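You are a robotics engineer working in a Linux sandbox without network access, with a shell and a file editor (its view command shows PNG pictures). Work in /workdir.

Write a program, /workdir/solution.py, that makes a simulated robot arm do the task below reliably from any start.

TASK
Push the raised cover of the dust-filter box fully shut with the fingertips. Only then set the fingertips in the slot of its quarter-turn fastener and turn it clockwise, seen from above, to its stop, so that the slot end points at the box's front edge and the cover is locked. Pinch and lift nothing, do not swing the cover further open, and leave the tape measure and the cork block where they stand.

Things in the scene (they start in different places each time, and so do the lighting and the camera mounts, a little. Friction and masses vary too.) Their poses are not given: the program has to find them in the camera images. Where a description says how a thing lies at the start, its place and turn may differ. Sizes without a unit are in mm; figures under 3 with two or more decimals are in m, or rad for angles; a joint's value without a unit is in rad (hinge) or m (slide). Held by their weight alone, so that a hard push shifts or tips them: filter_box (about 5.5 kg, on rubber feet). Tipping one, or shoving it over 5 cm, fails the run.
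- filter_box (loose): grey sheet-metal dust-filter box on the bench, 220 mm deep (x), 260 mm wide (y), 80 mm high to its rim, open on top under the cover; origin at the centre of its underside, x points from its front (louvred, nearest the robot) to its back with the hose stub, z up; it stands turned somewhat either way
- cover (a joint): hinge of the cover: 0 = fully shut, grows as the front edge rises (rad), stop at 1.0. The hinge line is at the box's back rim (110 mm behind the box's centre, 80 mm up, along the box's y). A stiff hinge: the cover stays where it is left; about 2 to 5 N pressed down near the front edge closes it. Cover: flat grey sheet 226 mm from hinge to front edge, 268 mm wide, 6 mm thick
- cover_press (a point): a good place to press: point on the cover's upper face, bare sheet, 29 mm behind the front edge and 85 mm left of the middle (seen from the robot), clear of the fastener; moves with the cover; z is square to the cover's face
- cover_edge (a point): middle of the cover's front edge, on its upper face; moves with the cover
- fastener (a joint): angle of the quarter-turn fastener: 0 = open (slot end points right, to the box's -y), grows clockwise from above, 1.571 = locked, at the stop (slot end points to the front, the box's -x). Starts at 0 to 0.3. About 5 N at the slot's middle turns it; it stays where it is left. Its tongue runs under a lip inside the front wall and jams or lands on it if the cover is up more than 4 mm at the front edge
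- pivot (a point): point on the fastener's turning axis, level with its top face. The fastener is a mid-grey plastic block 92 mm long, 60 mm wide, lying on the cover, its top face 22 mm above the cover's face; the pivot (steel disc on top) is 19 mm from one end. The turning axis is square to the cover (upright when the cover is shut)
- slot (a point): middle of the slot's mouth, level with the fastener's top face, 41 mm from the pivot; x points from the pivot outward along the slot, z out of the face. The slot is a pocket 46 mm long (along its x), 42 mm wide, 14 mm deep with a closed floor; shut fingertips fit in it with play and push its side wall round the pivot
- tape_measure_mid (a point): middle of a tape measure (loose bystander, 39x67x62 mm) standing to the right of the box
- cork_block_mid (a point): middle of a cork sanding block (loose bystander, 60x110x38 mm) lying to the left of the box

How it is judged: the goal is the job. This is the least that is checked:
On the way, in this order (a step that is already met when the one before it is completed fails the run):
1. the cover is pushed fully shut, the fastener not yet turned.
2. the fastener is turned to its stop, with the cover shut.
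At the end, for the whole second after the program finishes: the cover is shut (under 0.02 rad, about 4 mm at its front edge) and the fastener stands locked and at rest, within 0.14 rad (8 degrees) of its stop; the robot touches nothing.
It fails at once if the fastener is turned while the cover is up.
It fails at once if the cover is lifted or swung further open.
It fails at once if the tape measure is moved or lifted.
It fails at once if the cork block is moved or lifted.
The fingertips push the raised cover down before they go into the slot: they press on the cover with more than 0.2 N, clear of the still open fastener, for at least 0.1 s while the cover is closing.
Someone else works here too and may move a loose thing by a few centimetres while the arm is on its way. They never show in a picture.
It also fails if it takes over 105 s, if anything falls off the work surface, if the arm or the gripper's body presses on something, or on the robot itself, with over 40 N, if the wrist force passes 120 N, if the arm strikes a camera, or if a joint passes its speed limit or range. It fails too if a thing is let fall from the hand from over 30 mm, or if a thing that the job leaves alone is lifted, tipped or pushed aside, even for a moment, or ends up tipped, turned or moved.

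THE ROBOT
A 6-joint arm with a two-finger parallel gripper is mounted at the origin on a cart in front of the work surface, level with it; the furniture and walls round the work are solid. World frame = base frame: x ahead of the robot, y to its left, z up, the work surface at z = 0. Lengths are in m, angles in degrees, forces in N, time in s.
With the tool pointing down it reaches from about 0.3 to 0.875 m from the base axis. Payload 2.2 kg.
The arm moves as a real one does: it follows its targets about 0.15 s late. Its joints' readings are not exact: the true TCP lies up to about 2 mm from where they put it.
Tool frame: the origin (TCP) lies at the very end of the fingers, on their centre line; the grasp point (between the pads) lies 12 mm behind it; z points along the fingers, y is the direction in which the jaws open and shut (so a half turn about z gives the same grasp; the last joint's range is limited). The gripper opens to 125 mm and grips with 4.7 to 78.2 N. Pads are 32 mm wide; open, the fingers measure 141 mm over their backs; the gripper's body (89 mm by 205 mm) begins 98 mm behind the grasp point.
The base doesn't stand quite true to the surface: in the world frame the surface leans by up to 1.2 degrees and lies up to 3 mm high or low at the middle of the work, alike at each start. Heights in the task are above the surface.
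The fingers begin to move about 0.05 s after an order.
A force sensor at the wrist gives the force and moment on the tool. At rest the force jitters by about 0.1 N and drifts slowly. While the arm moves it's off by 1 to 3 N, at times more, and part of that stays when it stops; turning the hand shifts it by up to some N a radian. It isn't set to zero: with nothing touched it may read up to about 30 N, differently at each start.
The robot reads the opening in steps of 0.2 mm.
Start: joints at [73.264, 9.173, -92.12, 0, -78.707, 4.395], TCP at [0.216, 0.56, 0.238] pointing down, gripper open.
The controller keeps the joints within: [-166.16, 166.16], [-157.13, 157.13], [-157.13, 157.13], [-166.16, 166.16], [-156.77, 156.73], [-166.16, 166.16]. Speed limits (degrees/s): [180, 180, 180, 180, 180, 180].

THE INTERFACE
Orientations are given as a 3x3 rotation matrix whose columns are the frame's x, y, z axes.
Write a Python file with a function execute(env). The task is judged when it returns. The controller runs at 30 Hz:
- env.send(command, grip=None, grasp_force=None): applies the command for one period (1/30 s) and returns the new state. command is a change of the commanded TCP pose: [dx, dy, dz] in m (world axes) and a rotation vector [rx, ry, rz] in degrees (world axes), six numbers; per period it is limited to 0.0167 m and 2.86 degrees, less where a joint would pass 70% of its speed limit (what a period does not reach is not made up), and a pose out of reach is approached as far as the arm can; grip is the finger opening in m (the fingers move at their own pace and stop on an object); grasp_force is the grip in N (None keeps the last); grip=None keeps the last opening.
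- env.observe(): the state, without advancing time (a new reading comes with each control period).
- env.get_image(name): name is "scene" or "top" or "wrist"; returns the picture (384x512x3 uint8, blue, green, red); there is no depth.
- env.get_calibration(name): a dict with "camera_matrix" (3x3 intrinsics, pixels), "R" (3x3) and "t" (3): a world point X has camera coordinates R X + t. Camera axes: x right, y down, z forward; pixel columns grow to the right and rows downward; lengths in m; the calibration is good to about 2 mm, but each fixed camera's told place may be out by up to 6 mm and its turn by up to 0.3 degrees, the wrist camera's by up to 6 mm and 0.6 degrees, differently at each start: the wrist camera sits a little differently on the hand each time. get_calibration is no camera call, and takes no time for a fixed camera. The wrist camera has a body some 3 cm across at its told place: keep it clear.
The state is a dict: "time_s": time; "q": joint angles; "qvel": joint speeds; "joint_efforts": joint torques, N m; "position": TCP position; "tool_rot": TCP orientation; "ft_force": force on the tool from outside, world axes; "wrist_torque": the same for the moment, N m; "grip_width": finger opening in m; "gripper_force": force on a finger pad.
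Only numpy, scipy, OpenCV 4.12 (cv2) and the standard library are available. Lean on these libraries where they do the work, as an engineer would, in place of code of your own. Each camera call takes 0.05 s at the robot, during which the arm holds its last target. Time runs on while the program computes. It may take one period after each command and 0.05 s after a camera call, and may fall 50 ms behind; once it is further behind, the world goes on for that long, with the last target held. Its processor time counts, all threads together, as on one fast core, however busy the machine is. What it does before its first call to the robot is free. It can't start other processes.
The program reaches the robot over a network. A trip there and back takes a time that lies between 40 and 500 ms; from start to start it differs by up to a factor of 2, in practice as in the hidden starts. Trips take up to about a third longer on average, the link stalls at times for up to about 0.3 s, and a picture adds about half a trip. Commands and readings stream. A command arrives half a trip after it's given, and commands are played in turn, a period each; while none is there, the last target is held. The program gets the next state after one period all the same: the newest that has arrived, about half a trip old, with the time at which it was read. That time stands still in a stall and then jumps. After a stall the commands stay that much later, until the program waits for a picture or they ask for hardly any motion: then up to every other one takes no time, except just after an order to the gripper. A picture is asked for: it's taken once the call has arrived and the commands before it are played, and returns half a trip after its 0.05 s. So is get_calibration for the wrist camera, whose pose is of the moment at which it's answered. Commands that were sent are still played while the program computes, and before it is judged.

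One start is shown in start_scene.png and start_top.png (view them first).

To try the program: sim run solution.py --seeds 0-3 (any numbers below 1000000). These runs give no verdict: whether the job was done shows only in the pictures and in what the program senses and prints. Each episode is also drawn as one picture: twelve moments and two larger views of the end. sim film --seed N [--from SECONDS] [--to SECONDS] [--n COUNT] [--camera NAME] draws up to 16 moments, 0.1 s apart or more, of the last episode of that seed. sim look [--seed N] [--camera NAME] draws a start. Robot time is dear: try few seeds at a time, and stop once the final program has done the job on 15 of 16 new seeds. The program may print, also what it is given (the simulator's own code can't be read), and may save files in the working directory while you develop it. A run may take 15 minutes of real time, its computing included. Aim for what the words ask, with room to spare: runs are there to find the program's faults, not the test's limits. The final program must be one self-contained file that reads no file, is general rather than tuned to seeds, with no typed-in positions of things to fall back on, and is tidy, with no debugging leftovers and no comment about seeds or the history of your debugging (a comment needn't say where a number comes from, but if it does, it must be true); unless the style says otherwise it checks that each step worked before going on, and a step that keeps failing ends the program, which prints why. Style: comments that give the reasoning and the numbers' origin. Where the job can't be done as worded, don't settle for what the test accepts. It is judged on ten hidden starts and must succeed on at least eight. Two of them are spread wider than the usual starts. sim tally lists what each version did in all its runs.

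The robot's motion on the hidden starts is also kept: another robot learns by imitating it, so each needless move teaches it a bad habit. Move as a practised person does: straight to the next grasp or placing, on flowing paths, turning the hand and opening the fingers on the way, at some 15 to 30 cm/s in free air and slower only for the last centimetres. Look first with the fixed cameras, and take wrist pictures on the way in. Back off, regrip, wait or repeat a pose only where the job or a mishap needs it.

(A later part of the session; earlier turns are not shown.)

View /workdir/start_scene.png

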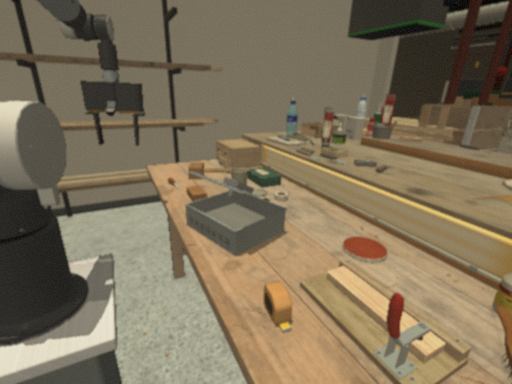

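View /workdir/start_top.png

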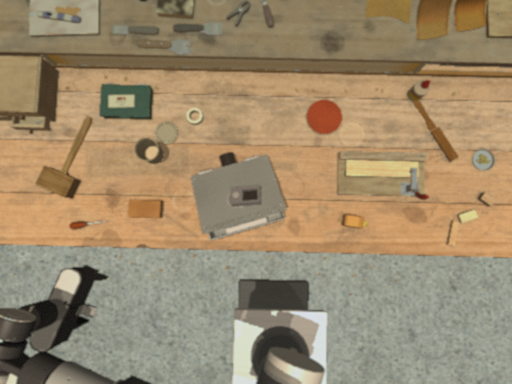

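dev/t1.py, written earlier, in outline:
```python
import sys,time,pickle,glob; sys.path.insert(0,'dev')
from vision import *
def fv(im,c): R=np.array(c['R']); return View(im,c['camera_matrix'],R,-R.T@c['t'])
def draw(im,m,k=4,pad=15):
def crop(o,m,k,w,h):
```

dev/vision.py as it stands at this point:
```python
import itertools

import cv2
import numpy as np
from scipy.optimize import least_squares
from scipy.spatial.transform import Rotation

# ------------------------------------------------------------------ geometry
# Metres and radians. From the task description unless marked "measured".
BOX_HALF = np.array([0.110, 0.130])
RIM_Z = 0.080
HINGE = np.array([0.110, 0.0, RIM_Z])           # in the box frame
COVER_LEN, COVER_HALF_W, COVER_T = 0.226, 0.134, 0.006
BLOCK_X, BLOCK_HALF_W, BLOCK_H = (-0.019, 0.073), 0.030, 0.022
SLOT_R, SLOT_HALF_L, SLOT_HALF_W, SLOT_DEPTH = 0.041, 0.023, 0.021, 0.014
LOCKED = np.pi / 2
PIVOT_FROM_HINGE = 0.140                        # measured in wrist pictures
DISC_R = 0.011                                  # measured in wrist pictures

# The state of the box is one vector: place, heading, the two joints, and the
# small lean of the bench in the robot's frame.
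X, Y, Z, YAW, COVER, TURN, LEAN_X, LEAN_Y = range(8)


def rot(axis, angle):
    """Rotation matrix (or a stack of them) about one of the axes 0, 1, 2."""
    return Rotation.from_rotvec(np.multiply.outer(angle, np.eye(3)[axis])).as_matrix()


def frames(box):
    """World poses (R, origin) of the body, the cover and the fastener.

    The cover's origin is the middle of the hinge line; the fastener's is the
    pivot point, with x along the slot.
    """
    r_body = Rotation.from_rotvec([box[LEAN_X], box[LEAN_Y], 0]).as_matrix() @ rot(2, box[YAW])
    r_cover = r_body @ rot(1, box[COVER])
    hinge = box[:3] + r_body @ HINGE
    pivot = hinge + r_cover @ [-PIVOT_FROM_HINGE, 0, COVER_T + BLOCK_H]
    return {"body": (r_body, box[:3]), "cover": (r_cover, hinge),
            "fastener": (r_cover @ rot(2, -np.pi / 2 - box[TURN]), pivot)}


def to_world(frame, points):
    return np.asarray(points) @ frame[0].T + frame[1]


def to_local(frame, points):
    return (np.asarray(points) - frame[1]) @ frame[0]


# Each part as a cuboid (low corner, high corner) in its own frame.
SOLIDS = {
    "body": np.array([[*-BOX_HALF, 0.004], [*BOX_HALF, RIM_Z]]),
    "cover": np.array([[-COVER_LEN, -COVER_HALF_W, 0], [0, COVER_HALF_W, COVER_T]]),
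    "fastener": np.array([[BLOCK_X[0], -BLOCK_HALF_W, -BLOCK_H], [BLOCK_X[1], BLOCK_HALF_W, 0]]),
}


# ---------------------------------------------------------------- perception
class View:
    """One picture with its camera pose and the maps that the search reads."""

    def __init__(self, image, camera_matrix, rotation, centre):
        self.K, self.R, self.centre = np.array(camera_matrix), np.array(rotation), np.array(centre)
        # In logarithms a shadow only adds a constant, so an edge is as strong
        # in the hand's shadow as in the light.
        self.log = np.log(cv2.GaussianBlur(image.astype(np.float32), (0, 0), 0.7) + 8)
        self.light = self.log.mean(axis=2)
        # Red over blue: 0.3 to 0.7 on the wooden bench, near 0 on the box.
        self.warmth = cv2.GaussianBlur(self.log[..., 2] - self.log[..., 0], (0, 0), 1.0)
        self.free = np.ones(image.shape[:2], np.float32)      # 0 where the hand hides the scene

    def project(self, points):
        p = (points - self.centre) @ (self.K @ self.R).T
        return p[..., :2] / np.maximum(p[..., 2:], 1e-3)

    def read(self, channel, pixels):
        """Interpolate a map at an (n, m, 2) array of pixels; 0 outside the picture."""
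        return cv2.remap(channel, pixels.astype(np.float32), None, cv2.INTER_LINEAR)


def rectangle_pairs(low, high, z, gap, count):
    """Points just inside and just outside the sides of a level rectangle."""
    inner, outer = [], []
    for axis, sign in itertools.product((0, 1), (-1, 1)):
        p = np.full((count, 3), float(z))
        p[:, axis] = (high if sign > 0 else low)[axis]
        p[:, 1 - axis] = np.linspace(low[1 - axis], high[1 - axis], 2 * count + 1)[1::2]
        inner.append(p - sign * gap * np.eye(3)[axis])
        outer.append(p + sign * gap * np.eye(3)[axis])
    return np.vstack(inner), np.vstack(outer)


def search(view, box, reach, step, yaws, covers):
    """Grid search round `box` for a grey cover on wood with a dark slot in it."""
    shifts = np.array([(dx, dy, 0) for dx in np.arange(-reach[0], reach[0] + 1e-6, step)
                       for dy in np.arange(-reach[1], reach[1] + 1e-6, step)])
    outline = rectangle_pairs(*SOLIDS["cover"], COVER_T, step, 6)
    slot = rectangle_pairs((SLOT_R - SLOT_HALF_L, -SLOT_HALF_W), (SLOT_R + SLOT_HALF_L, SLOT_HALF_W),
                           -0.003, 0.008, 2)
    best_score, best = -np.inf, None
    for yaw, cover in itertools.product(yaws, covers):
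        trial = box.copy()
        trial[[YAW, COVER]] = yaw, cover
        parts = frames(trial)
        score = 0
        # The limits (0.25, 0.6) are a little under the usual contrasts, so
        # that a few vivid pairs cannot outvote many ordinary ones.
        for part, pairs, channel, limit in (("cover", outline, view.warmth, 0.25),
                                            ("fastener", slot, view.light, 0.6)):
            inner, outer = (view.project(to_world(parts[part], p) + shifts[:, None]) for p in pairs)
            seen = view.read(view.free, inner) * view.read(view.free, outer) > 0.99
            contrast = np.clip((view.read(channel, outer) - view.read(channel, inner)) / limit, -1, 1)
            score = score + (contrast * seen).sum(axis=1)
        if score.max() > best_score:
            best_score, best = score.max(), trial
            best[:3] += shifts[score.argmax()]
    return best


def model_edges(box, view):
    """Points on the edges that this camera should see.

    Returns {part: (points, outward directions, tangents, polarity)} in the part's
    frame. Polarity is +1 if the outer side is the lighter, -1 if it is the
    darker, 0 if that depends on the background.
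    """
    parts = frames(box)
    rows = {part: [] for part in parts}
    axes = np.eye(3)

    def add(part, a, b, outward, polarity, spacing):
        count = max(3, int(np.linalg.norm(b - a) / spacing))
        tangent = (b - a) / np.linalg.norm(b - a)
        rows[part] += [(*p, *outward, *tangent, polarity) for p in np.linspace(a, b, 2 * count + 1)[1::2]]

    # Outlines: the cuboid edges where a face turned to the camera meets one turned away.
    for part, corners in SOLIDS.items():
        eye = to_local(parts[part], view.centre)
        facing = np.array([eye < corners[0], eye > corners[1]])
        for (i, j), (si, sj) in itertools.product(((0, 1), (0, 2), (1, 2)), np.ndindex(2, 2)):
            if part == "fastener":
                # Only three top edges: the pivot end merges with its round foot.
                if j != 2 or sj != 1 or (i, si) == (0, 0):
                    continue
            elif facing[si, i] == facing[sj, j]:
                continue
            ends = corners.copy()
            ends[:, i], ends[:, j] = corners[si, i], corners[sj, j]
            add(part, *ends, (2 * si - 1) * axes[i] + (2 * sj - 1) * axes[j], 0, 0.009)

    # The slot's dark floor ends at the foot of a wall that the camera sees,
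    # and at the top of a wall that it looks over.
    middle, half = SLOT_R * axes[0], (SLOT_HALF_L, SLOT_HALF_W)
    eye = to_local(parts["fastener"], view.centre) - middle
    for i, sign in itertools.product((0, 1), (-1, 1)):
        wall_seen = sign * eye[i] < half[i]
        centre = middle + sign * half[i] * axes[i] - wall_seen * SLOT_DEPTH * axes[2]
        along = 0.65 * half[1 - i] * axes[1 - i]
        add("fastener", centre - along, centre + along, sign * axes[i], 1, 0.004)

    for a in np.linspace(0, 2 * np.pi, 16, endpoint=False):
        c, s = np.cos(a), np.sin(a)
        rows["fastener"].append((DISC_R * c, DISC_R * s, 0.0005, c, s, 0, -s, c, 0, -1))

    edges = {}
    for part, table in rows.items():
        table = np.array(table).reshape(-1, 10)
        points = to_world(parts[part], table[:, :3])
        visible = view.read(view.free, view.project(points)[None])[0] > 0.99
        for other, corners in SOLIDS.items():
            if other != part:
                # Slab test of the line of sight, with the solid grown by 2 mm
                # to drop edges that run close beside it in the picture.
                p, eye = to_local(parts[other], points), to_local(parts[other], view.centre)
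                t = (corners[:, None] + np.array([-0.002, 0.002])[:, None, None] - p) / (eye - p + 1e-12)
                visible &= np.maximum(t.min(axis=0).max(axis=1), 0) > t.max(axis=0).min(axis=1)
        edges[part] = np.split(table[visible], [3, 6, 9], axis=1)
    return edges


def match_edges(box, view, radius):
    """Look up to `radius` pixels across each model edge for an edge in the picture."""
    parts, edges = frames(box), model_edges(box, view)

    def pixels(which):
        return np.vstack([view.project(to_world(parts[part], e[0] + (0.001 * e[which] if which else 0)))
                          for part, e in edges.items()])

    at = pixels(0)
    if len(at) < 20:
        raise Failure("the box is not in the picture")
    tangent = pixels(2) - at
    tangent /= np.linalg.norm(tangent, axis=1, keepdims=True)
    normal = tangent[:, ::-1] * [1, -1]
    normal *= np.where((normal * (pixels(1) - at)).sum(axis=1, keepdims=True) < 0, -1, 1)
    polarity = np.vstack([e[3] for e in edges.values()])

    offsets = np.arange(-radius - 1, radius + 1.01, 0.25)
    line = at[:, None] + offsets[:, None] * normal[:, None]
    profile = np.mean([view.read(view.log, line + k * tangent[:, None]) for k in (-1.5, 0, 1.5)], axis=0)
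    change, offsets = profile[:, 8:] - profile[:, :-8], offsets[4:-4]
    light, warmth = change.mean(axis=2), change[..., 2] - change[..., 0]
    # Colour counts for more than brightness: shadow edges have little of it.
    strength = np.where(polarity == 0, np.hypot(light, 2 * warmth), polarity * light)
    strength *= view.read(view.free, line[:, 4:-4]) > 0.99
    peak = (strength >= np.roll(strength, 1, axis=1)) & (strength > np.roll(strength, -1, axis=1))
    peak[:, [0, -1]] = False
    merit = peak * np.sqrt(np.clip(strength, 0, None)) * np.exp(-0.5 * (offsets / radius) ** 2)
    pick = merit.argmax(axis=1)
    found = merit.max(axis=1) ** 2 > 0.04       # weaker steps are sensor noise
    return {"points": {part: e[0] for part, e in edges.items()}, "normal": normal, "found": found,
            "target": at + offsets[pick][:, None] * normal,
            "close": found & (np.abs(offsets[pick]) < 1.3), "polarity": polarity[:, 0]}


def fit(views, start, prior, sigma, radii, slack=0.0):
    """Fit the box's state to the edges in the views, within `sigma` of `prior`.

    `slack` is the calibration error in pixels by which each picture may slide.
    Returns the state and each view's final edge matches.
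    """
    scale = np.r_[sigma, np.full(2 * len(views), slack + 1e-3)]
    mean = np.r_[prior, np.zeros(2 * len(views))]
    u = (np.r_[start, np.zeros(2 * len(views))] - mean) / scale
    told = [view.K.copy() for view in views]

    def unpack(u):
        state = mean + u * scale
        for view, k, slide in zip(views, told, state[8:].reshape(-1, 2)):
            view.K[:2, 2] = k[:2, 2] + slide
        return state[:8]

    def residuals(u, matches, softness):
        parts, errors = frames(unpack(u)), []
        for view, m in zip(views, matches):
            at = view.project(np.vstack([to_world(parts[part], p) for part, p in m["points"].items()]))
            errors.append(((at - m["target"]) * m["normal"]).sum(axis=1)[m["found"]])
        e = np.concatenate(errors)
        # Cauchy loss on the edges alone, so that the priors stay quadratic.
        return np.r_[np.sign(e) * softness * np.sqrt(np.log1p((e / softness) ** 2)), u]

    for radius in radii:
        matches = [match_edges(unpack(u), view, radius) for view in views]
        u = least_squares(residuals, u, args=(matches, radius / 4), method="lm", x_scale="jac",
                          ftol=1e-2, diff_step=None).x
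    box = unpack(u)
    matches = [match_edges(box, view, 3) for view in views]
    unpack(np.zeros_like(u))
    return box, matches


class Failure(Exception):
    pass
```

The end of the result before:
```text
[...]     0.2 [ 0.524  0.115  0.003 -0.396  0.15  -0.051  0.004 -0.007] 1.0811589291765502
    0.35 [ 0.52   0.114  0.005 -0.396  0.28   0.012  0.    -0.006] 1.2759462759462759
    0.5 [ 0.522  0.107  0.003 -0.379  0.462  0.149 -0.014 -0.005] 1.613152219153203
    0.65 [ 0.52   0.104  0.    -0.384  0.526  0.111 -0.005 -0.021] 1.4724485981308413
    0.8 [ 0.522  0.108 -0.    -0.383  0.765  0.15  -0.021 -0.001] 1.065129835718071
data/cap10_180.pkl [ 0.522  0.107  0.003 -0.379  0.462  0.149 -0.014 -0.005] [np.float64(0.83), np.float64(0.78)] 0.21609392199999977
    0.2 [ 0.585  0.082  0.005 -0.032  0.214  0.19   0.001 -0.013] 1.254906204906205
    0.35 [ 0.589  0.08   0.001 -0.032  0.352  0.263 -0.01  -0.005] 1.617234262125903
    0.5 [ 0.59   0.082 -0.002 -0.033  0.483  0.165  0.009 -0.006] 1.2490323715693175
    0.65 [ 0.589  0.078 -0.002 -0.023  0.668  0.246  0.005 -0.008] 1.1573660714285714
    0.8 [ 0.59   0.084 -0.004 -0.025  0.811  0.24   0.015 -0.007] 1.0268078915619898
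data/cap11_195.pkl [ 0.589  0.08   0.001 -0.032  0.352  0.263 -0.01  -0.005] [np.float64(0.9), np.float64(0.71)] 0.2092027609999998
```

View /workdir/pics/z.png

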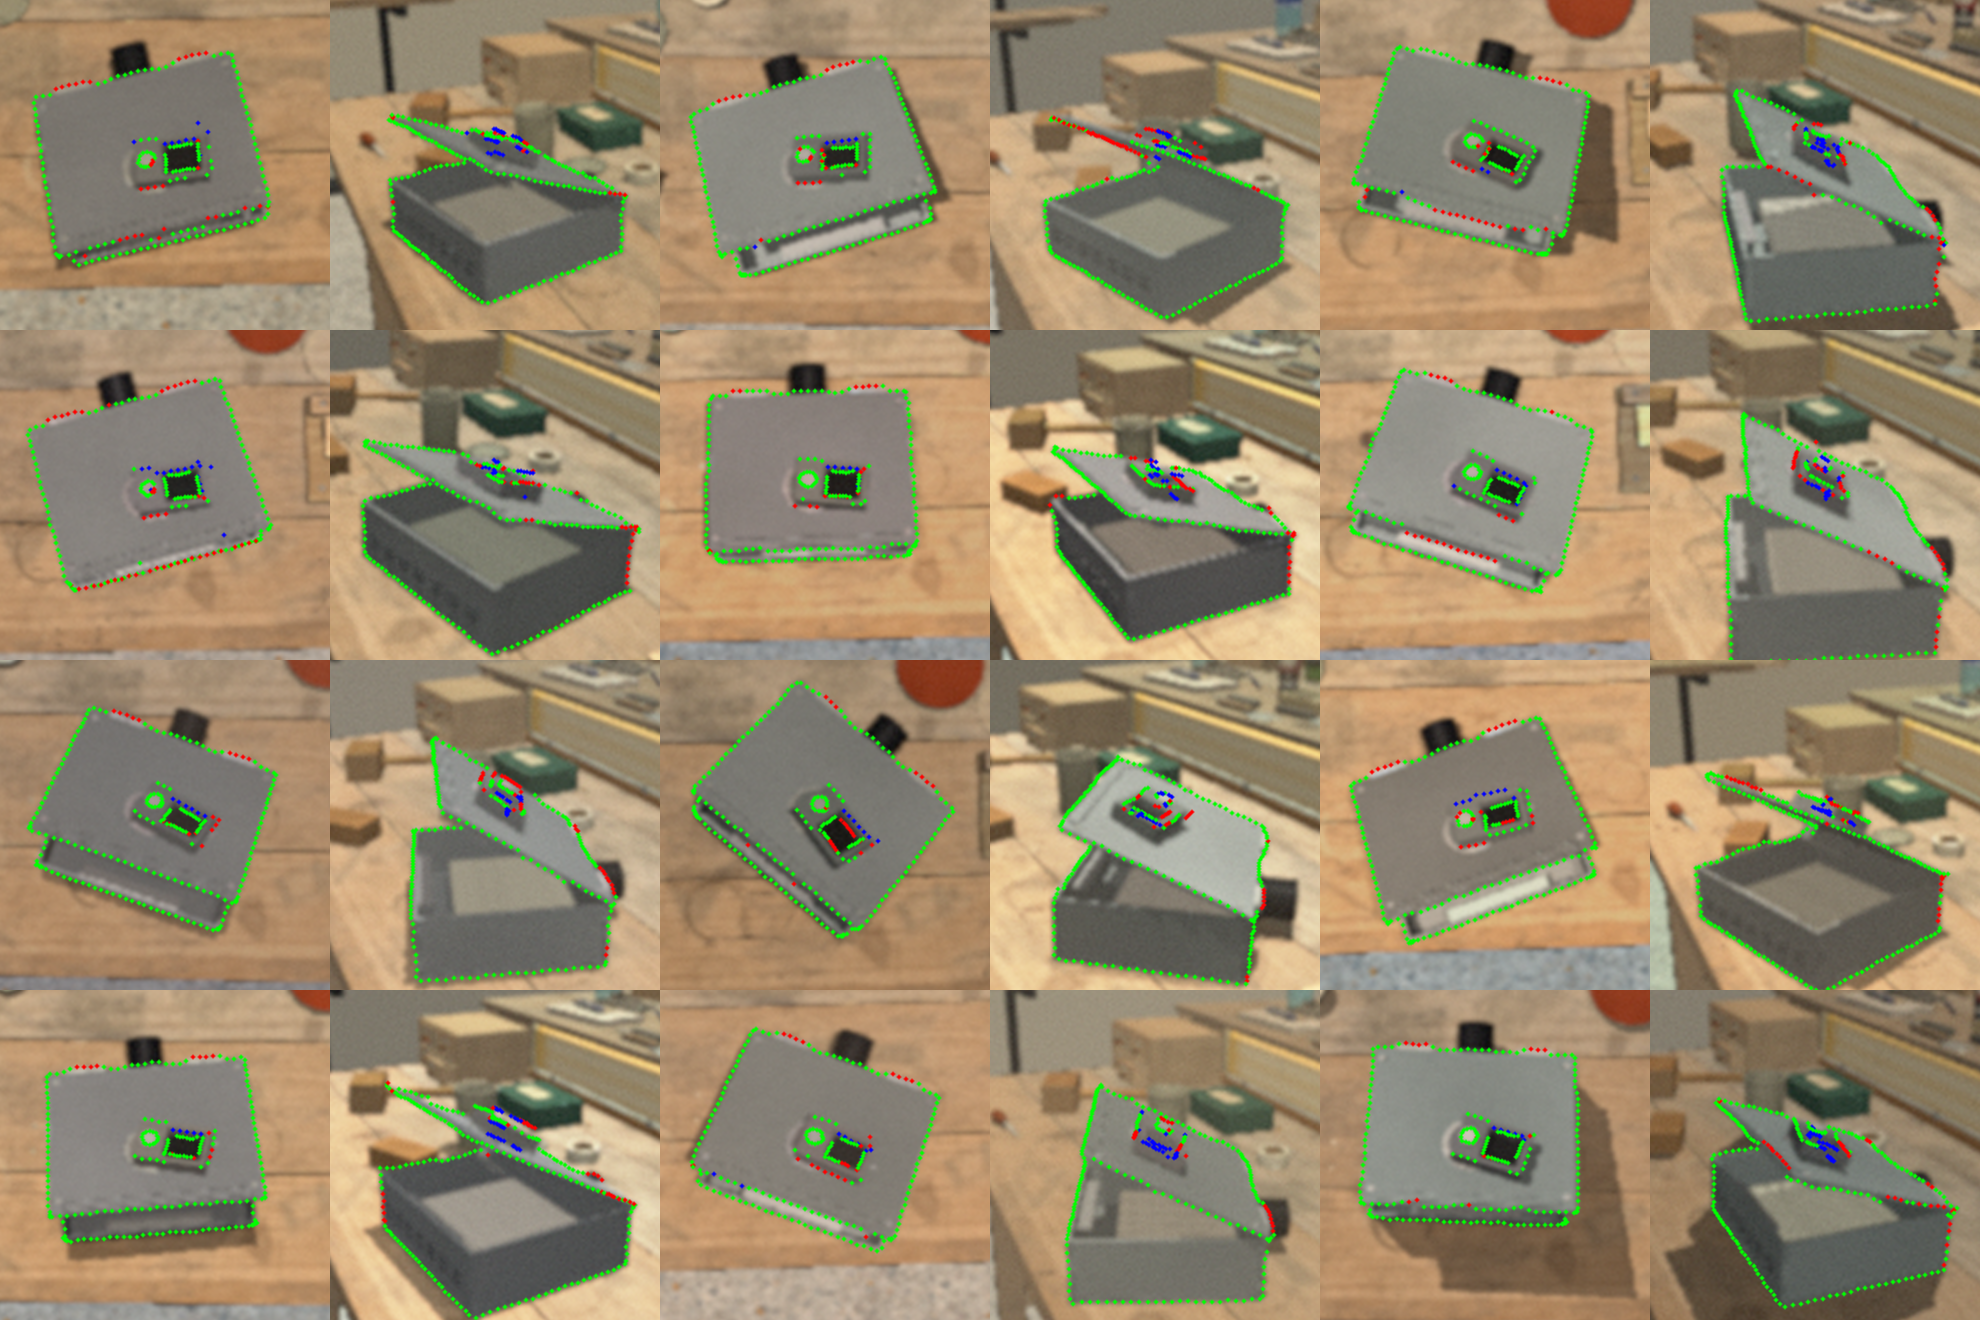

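```bash
cd /workdir; cat > dev/t2.py <<'E'
import sys; sys.path.insert(0,'dev')
from t1 import *
import vision as V
log,pics=pickle.load(open('data/survey.pkl','rb'))
W=[p for p in pics[3:] if p[0]=='wrist']
c=pics[2][2]; s=pics[2][4]; Rc=np.array(c['R']); off=s['tool_rot'].T@(-Rc.T@c['t']-s['position']); Rm=Rc@s['tool_rot']
def mk(p):
    s=p[3]; v=View(p[1],c['camera_matrix'],Rm@s['tool_rot'].T,s['position']+s['tool_rot']@off)
    cv2.fillPoly(v.free,[np.array([(275,212),(314,212),(380,318),(512,318),(512,384),(0,384),(0,340),(195,340),(195,318),(277,318)])],0); return v
b0=np.array([ 0.518,0.205,0.001,0.221,0.413,0.06,-0.012,-0.005])
sig=np.array([.05,.05,.01,.2,.1,.15,.01,.01])
L=[];B=[]
for p in W:
    v=mk(p); b=search(v,b0,(.06,.06),.006,b0[YAW]+np.radians(np.arange(-12,13,4)),[b0[COVER]])
    r,m=fit([v],b,b,sig,(12,8,5,3,3)); print(b,r,m[0]['close'].mean()); L.append(draw(p[1],m[0],1.9)); B.append((v,r,m[0]))
cv2.imwrite('pics/z.png',np.vstack([np.hstack(L[:2]),np.hstack(L[2:])]))
for pf in (.134,.136,.138,.14,.142,.144,.146,.148):
  for dr in (.010,.011,.012):
    V.PIVOT_FROM_HINGE=pf;V.DISC_R=dr;o=[]
    for v,r,m in B[2:]:
        r2,m=fit([v],r,r,sig,(8,5,3,3)); o+=[m[0]['close'].mean().round(2),r2[[2,4,5]]]
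    print(pf,dr,o)
E
OMP_NUM_THREADS=1 python3 dev/t2.py
```

View /workdir/pics/z.png

```text
[ 0.56   0.181  0.001  0.291  0.413  0.06  -0.012 -0.005] [ 0.56   0.174  0.01   0.304  0.027  0.06  -0.019 -0.009] 0.42201834862385323
[ 0.56   0.169  0.001  0.291  0.413  0.06  -0.012 -0.005] [ 0.562  0.166  0.004  0.295  0.36  -0.161 -0.037 -0.013] 0.6666666666666666
[ 0.566  0.163  0.001  0.291  0.413  0.06  -0.012 -0.005] [ 0.569  0.16  -0.005  0.301  0.433  0.079 -0.016 -0.005] 0.5398230088495575
[ 0.554  0.169  0.001  0.291  0.413  0.06  -0.012 -0.005] [ 0.559  0.168  0.007  0.282  0.491  0.274 -0.014 -0.005] 0.7344632768361582
0.134 0.01 [np.float64(0.79), array([-0.001,  0.489,  0.269]), np.float64(0.58), array([0.007, 0.489, 0.238])]
0.134 0.011 [np.float64(0.8), array([-0.001,  0.489,  0.269]), np.float64(0.57), array([0.007, 0.49 , 0.238])]
0.134 0.012 [np.float64(0.78), array([-0.001,  0.49 ,  0.27 ]), np.float64(0.57), array([0.007, 0.49 , 0.239])]
0.136 0.01 [np.float64(0.78), array([0.001, 0.511, 0.274]), np.float64(0.63), array([0.007, 0.481, 0.343])]
0.136 0.011 [np.float64(0.78), array([0.001, 0.509, 0.27 ]), np.float64(0.64), array([0.007, 0.482, 0.344])]
0.136 0.012 [np.float64(0.82), array([0.001, 0.51 , 0.272]), np.float64(0.63), array([0.007, 0.483, 0.345])]
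0.138 0.01 [np.float64(0.63), array([-0.003,  0.47 ,  0.168]), np.float64(0.7), array([0.007, 0.485, 0.303])]
0.138 0.011 [np.float64(0.61), array([-0.003,  0.463,  0.159]), np.float64(0.69), array([0.007, 0.484, 0.301])]
0.138 0.012 [np.float64(0.62), array([-0.003,  0.461,  0.153]), np.float64(0.69), array([0.007, 0.485, 0.302])]
0.14 0.01 [np.float64(0.58), array([-0.004,  0.449,  0.101]), np.float64(0.73), array([0.007, 0.492, 0.276])]
0.14 0.011 [np.float64(0.57), array([-0.004,  0.452,  0.1  ]), np.float64(0.73), array([0.007, 0.492, 0.276])]
0.14 0.012 [np.float64(0.58), array([-0.004,  0.444,  0.087]), np.float64(0.73), array([0.007, 0.491, 0.275])]
0.142 0.01 [np.float64(0.54), array([-0.005,  0.436,  0.049]), np.float64(0.69), array([0.006, 0.494, 0.243])]
0.142 0.011 [np.float64(0.57), array([-0.004,  0.449,  0.067]), np.float64(0.68), array([0.006, 0.494, 0.242])]
0.142 0.012 [np.float64(0.59), array([-0.004,  0.457,  0.079]), np.float64(0.68), array([0.006, 0.494, 0.242])]
0.144 0.01 [np.float64(0.59), array([-0.004,  0.456,  0.038]), np.float64(0.6), array([0.007, 0.49 , 0.198])]
0.144 0.011 [np.float64(0.59), array([-0.003,  0.462,  0.046]), np.float64(0.61), array([0.007, 0.489, 0.195])]
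0.144 0.012 [np.float64(0.59), array([-0.004,  0.457,  0.04 ]), np.float64(0.6), array([0.007, 0.489, 0.196])]
0.146 0.01 [np.float64(0.56), array([-0.003,  0.459,  0.   ]), np.float64(0.54), array([0.006, 0.488, 0.251])]
0.146 0.011 [np.float64(0.56), array([-0.004,  0.451, -0.014]), np.float64(0.55), array([0.006, 0.488, 0.251])]
0.146 0.012 [np.float64(0.55), array([-0.004,  0.45 , -0.016]), np.float64(0.55), array([0.006, 0.487, 0.25 ])]
0.148 0.01 [np.float64(0.54), array([-0.004,  0.453,  0.065]), np.float64(0.5), array([0.007, 0.482, 0.208])]
0.148 0.011 [np.float64(0.56), array([-0.004,  0.451,  0.063]), np.float64(0.5), array([0.007, 0.481, 0.206])]
0.148 0.012 [np.float64(0.56), array([-0.004,  0.446,  0.064]), np.float64(0.49), array([0.007, 0.478, 0.205])]
```

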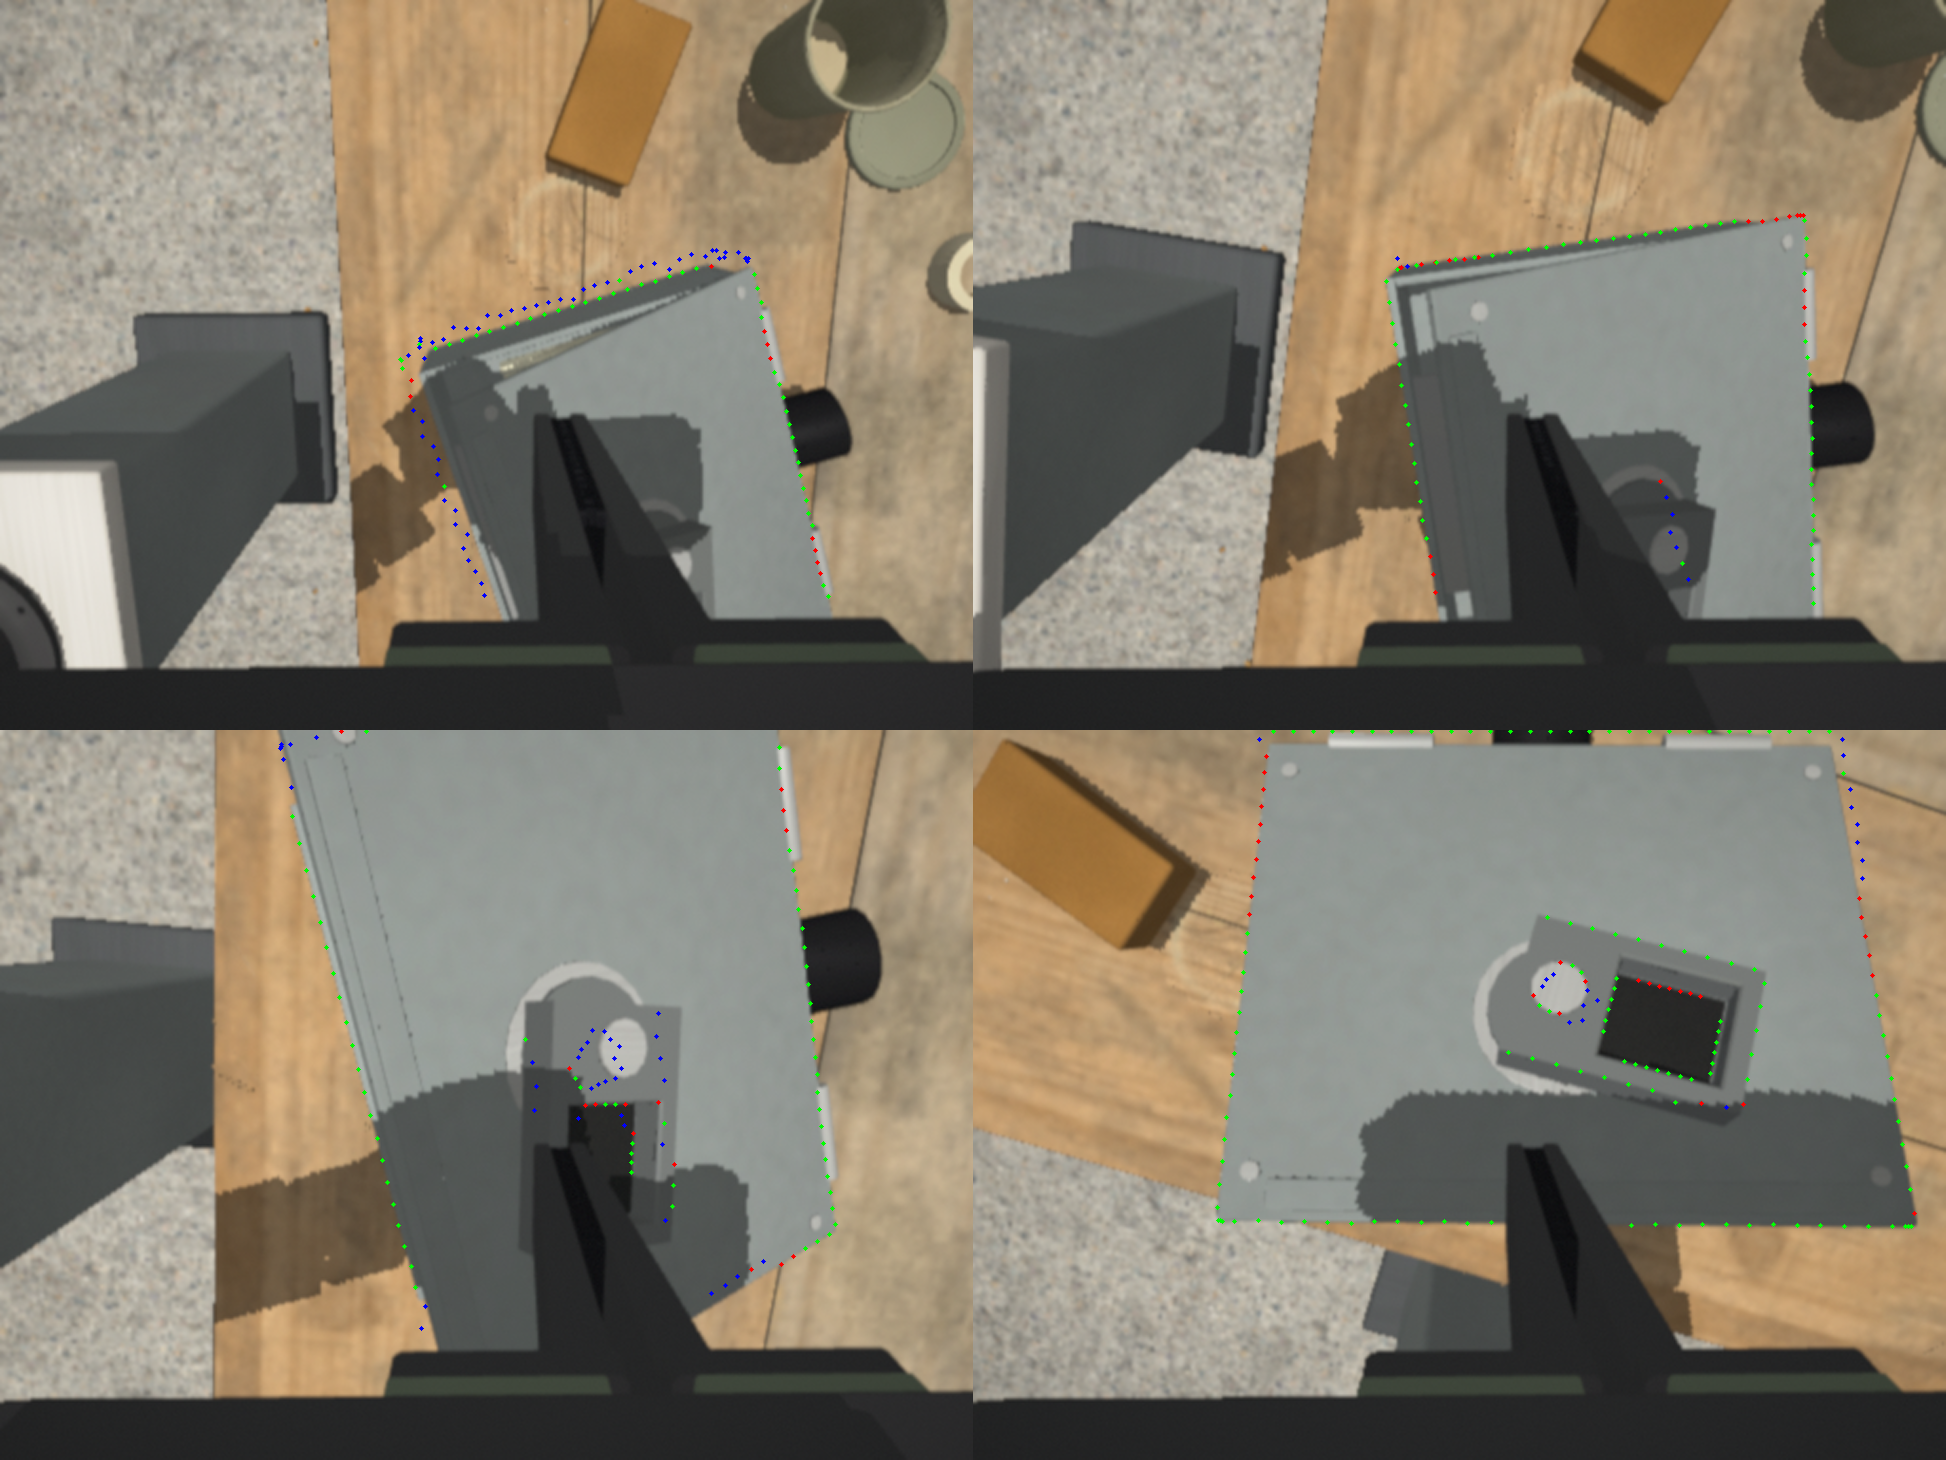

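```bash
cd /workdir; python3 - <<'E'
s=open('dev/vision.py').read()
s=s.replace("""        self.free = np.ones(image.shape[:2], np.float32)      # 0 where the hand hides the scene
""","""        # 0 along the picture's border and where the hand hides the scene.
        self.free = np.zeros(image.shape[:2], np.float32)
        self.free[3:-3, 3:-3] = 1
""")
open('dev/vision.py','w').write(s)
s=open('dev/t2.py').read()
s=s[:s.index('b0=')]+'''
b0=np.array([0.564,0.169,0.003,0.297,0.526,0.26,-0.005,-0.002])
sig=np.array([.05,.05,.01,.2,.1,.15,.01,.01])
V.PIVOT_FROM_HINGE=.135
vs=[mk(p) for p in W]
def setp(x):
    V.PIVOT_FROM_HINGE=x[14];V.DISC_R=x[15];V.SOLIDS['cover'][1,0]=x[16]
    for v,p in zip(vs,W):
        s=p[3]; v.R=Rm@Rotation.from_rotvec(x[11:14]).as_matrix()@s['tool_rot'].T; v.centre=s['position']+s['tool_rot']@(off+x[8:11])
x=np.r_[b0,np.zeros(6),.135,.011,0];x0=x.copy();S=np.r_[sig,[.004]*3,[.006]*3,.01,.003,.005]
for rad in (12,10,8,5,3,3,3):
    setp(x); ms=[match_edges(x[:8],v,rad) for v in vs]
    def res(x):
        setp(x);parts=frames(x[:8]);E=[]
        for v,m in zip(vs,ms):
            P={k:p.copy() for k,p in m['points'].items()}
            P['cover'][np.abs(P['cover'][:,0]-xc[16])<1e-9,0]=x[16]
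            P['fastener'][P['fastener'][:,2]==.0005,:2]*=x[15]/xc[15]
            at=v.project(np.vstack([to_world(parts[k],p) for k,p in P.items()])); E.append(((at-m['target'])*m['normal']).sum(1)[m['found']])
        return np.r_[np.concatenate(E),(x-x0)/S]
    xc=x.copy(); x=least_squares(res,x,loss='cauchy',f_scale=rad/4,x_scale=S).x; print(rad,x[:8],x[8:]*1000,[m['close'].mean().round(2) for m in ms])
setp(x)
L=[draw(p[1],m,1.9) for p,m in zip(W,ms)]
cv2.imwrite('pics/z.png',np.vstack([np.hstack(L[:2]),np.hstack(L[2:])]))
v=vs[3];s=W[3][3]
for u in ((281,218.0),(294,217.5),(307,218)):
    d=s['tool_rot'].T@v.R.T@np.linalg.inv(v.K)@[*u,1];o=off+x[8:11];print(1000*(o-d*o[2]/d[2]))
print(W[3][1][213:223,278:312,1])
for v in vs:
    r,m=fit([v],x[:8],x[:8],sig,(5,3,3));print(r,m[0]['close'].mean())
'''
open('dev/t2.py','w').write(s)
E
OMP_NUM_THREADS=1 python3 dev/t2.py
```

View /workdir/pics/z.png

```text
12 [ 0.563  0.167 -0.001  0.285  0.561  0.236 -0.024 -0.044] [  1.898  -7.963  -0.581  22.751  -6.767  -9.887 135.68   11.011   7.429] [np.float64(0.16), np.float64(0.2), np.float64(0.09), np.float64(0.17)]
10 [ 0.56   0.168  0.003  0.297  0.52   0.276 -0.041 -0.001] [  6.062  -5.765   0.021  10.055   0.725   0.5   137.611  10.649   4.834] [np.float64(0.67), np.float64(0.56), np.float64(0.49), np.float64(0.43)]
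8 [ 0.559  0.169  0.003  0.301  0.518  0.304 -0.041  0.006] [  6.871  -4.587   0.046   5.334   1.973   2.985 137.775  10.833   3.635] [np.float64(0.7), np.float64(0.61), np.float64(0.48), np.float64(0.57)]
5 [ 0.558  0.169  0.003  0.304  0.514  0.308 -0.042  0.015] [  7.169  -3.053   0.014  -0.539   2.172   5.73  137.914  10.875   2.42 ] [np.float64(0.74), np.float64(0.69), np.float64(0.5), np.float64(0.68)]
3 [ 0.558  0.169  0.002  0.308  0.517  0.311 -0.045  0.018] [  9.317  -2.247  -0.102  -2.595   7.418   8.34  137.853  10.9     2.413] [np.float64(0.79), np.float64(0.79), np.float64(0.55), np.float64(0.75)]
3 [ 0.558  0.169  0.003  0.31   0.51   0.313 -0.047  0.025] [ 10.076  -1.894  -0.019  -3.926   9.401   9.794 137.709  10.997   2.395] [np.float64(0.85), np.float64(0.89), np.float64(0.62), np.float64(0.8)]
3 [ 0.558  0.169  0.003  0.311  0.509  0.314 -0.048  0.027] [ 10.091  -1.527  -0.02   -5.218   9.551  10.458 137.775  10.969   2.323] [np.float64(0.87), np.float64(0.89), np.float64(0.63), np.float64(0.79)]
[19.231 -8.286  0.   ]
[19.629 -0.741  0.   ]
[19.415  6.824  0.   ]
[[86 86 86 85 86 86 86 86 86 86 86 85 85 85 86 85 86 86 86 86 86 85 84 84 84 85 83 85 84 84 84 85 85 84]
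 [85 86 86 86 86 86 86 84 86 85 85 86 85 86 86 85 86 86 86 86 86 84 84 85 84 85 84 85 84 85 85 84 85 85]
 [86 86 86 85 86 86 86 85 84 84 85 85 86 86 86 86 86 86 86 86 85 84 85 85 85 84 84 85 83 84 84 84 84 84]
 [85 86 86 84 83 83 82 81 81 81 83 84 85 85 86 86 86 85 86 86 85 84 83 82 80 81 80 81 81 83 83 85 84 84]
 [85 85 84 78 70 69 69 69 68 69 73 81 85 85 85 85 85 86 85 85 84 82 74 67 66 65 65 66 68 72 80 84 85 85]
 [85 84 81 65 54 50 51 49 50 51 59 73 80 81 81 81 81 82 81 81 79 73 59 48 45 46 45 46 51 58 71 81 84 85]
 [85 84 77 56 41 40 41 40 41 41 46 56 62 63 64 66 66 67 64 63 61 55 43 39 38 39 39 39 40 44 58 77 83 84]
 [84 84 74 52 41 39 39 38 38 39 40 41 37 35 36 41 42 41 36 36 35 34 33 37 38 39 39 38 39 40 49 68 81 84]
 [84 83 71 50 38 39 39 37 39 37 38 35 24 18 18 20 20 21 19 18 18 20 25 36 38 38 38 39 38 38 43 59 76 84]
 [84 81 70 49 40 38 38 40 39 39 39 35 25 16 16 14 15 15 14 17 17 15 22 33 39 39 37 39 39 37 40 49 69 80]]
[ 0.558  0.169  0.004  0.309  0.515  0.242 -0.048  0.024] 0.859375
[ 0.557  0.169  0.003  0.316  0.518  0.307 -0.047  0.024] 0.9037037037037037
[ 0.555  0.169  0.008  0.314  0.528  0.305 -0.047  0.027] 0.8431372549019608
[ 0.558  0.169  0.002  0.305  0.509  0.32  -0.044  0.028] 0.8022598870056498
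```

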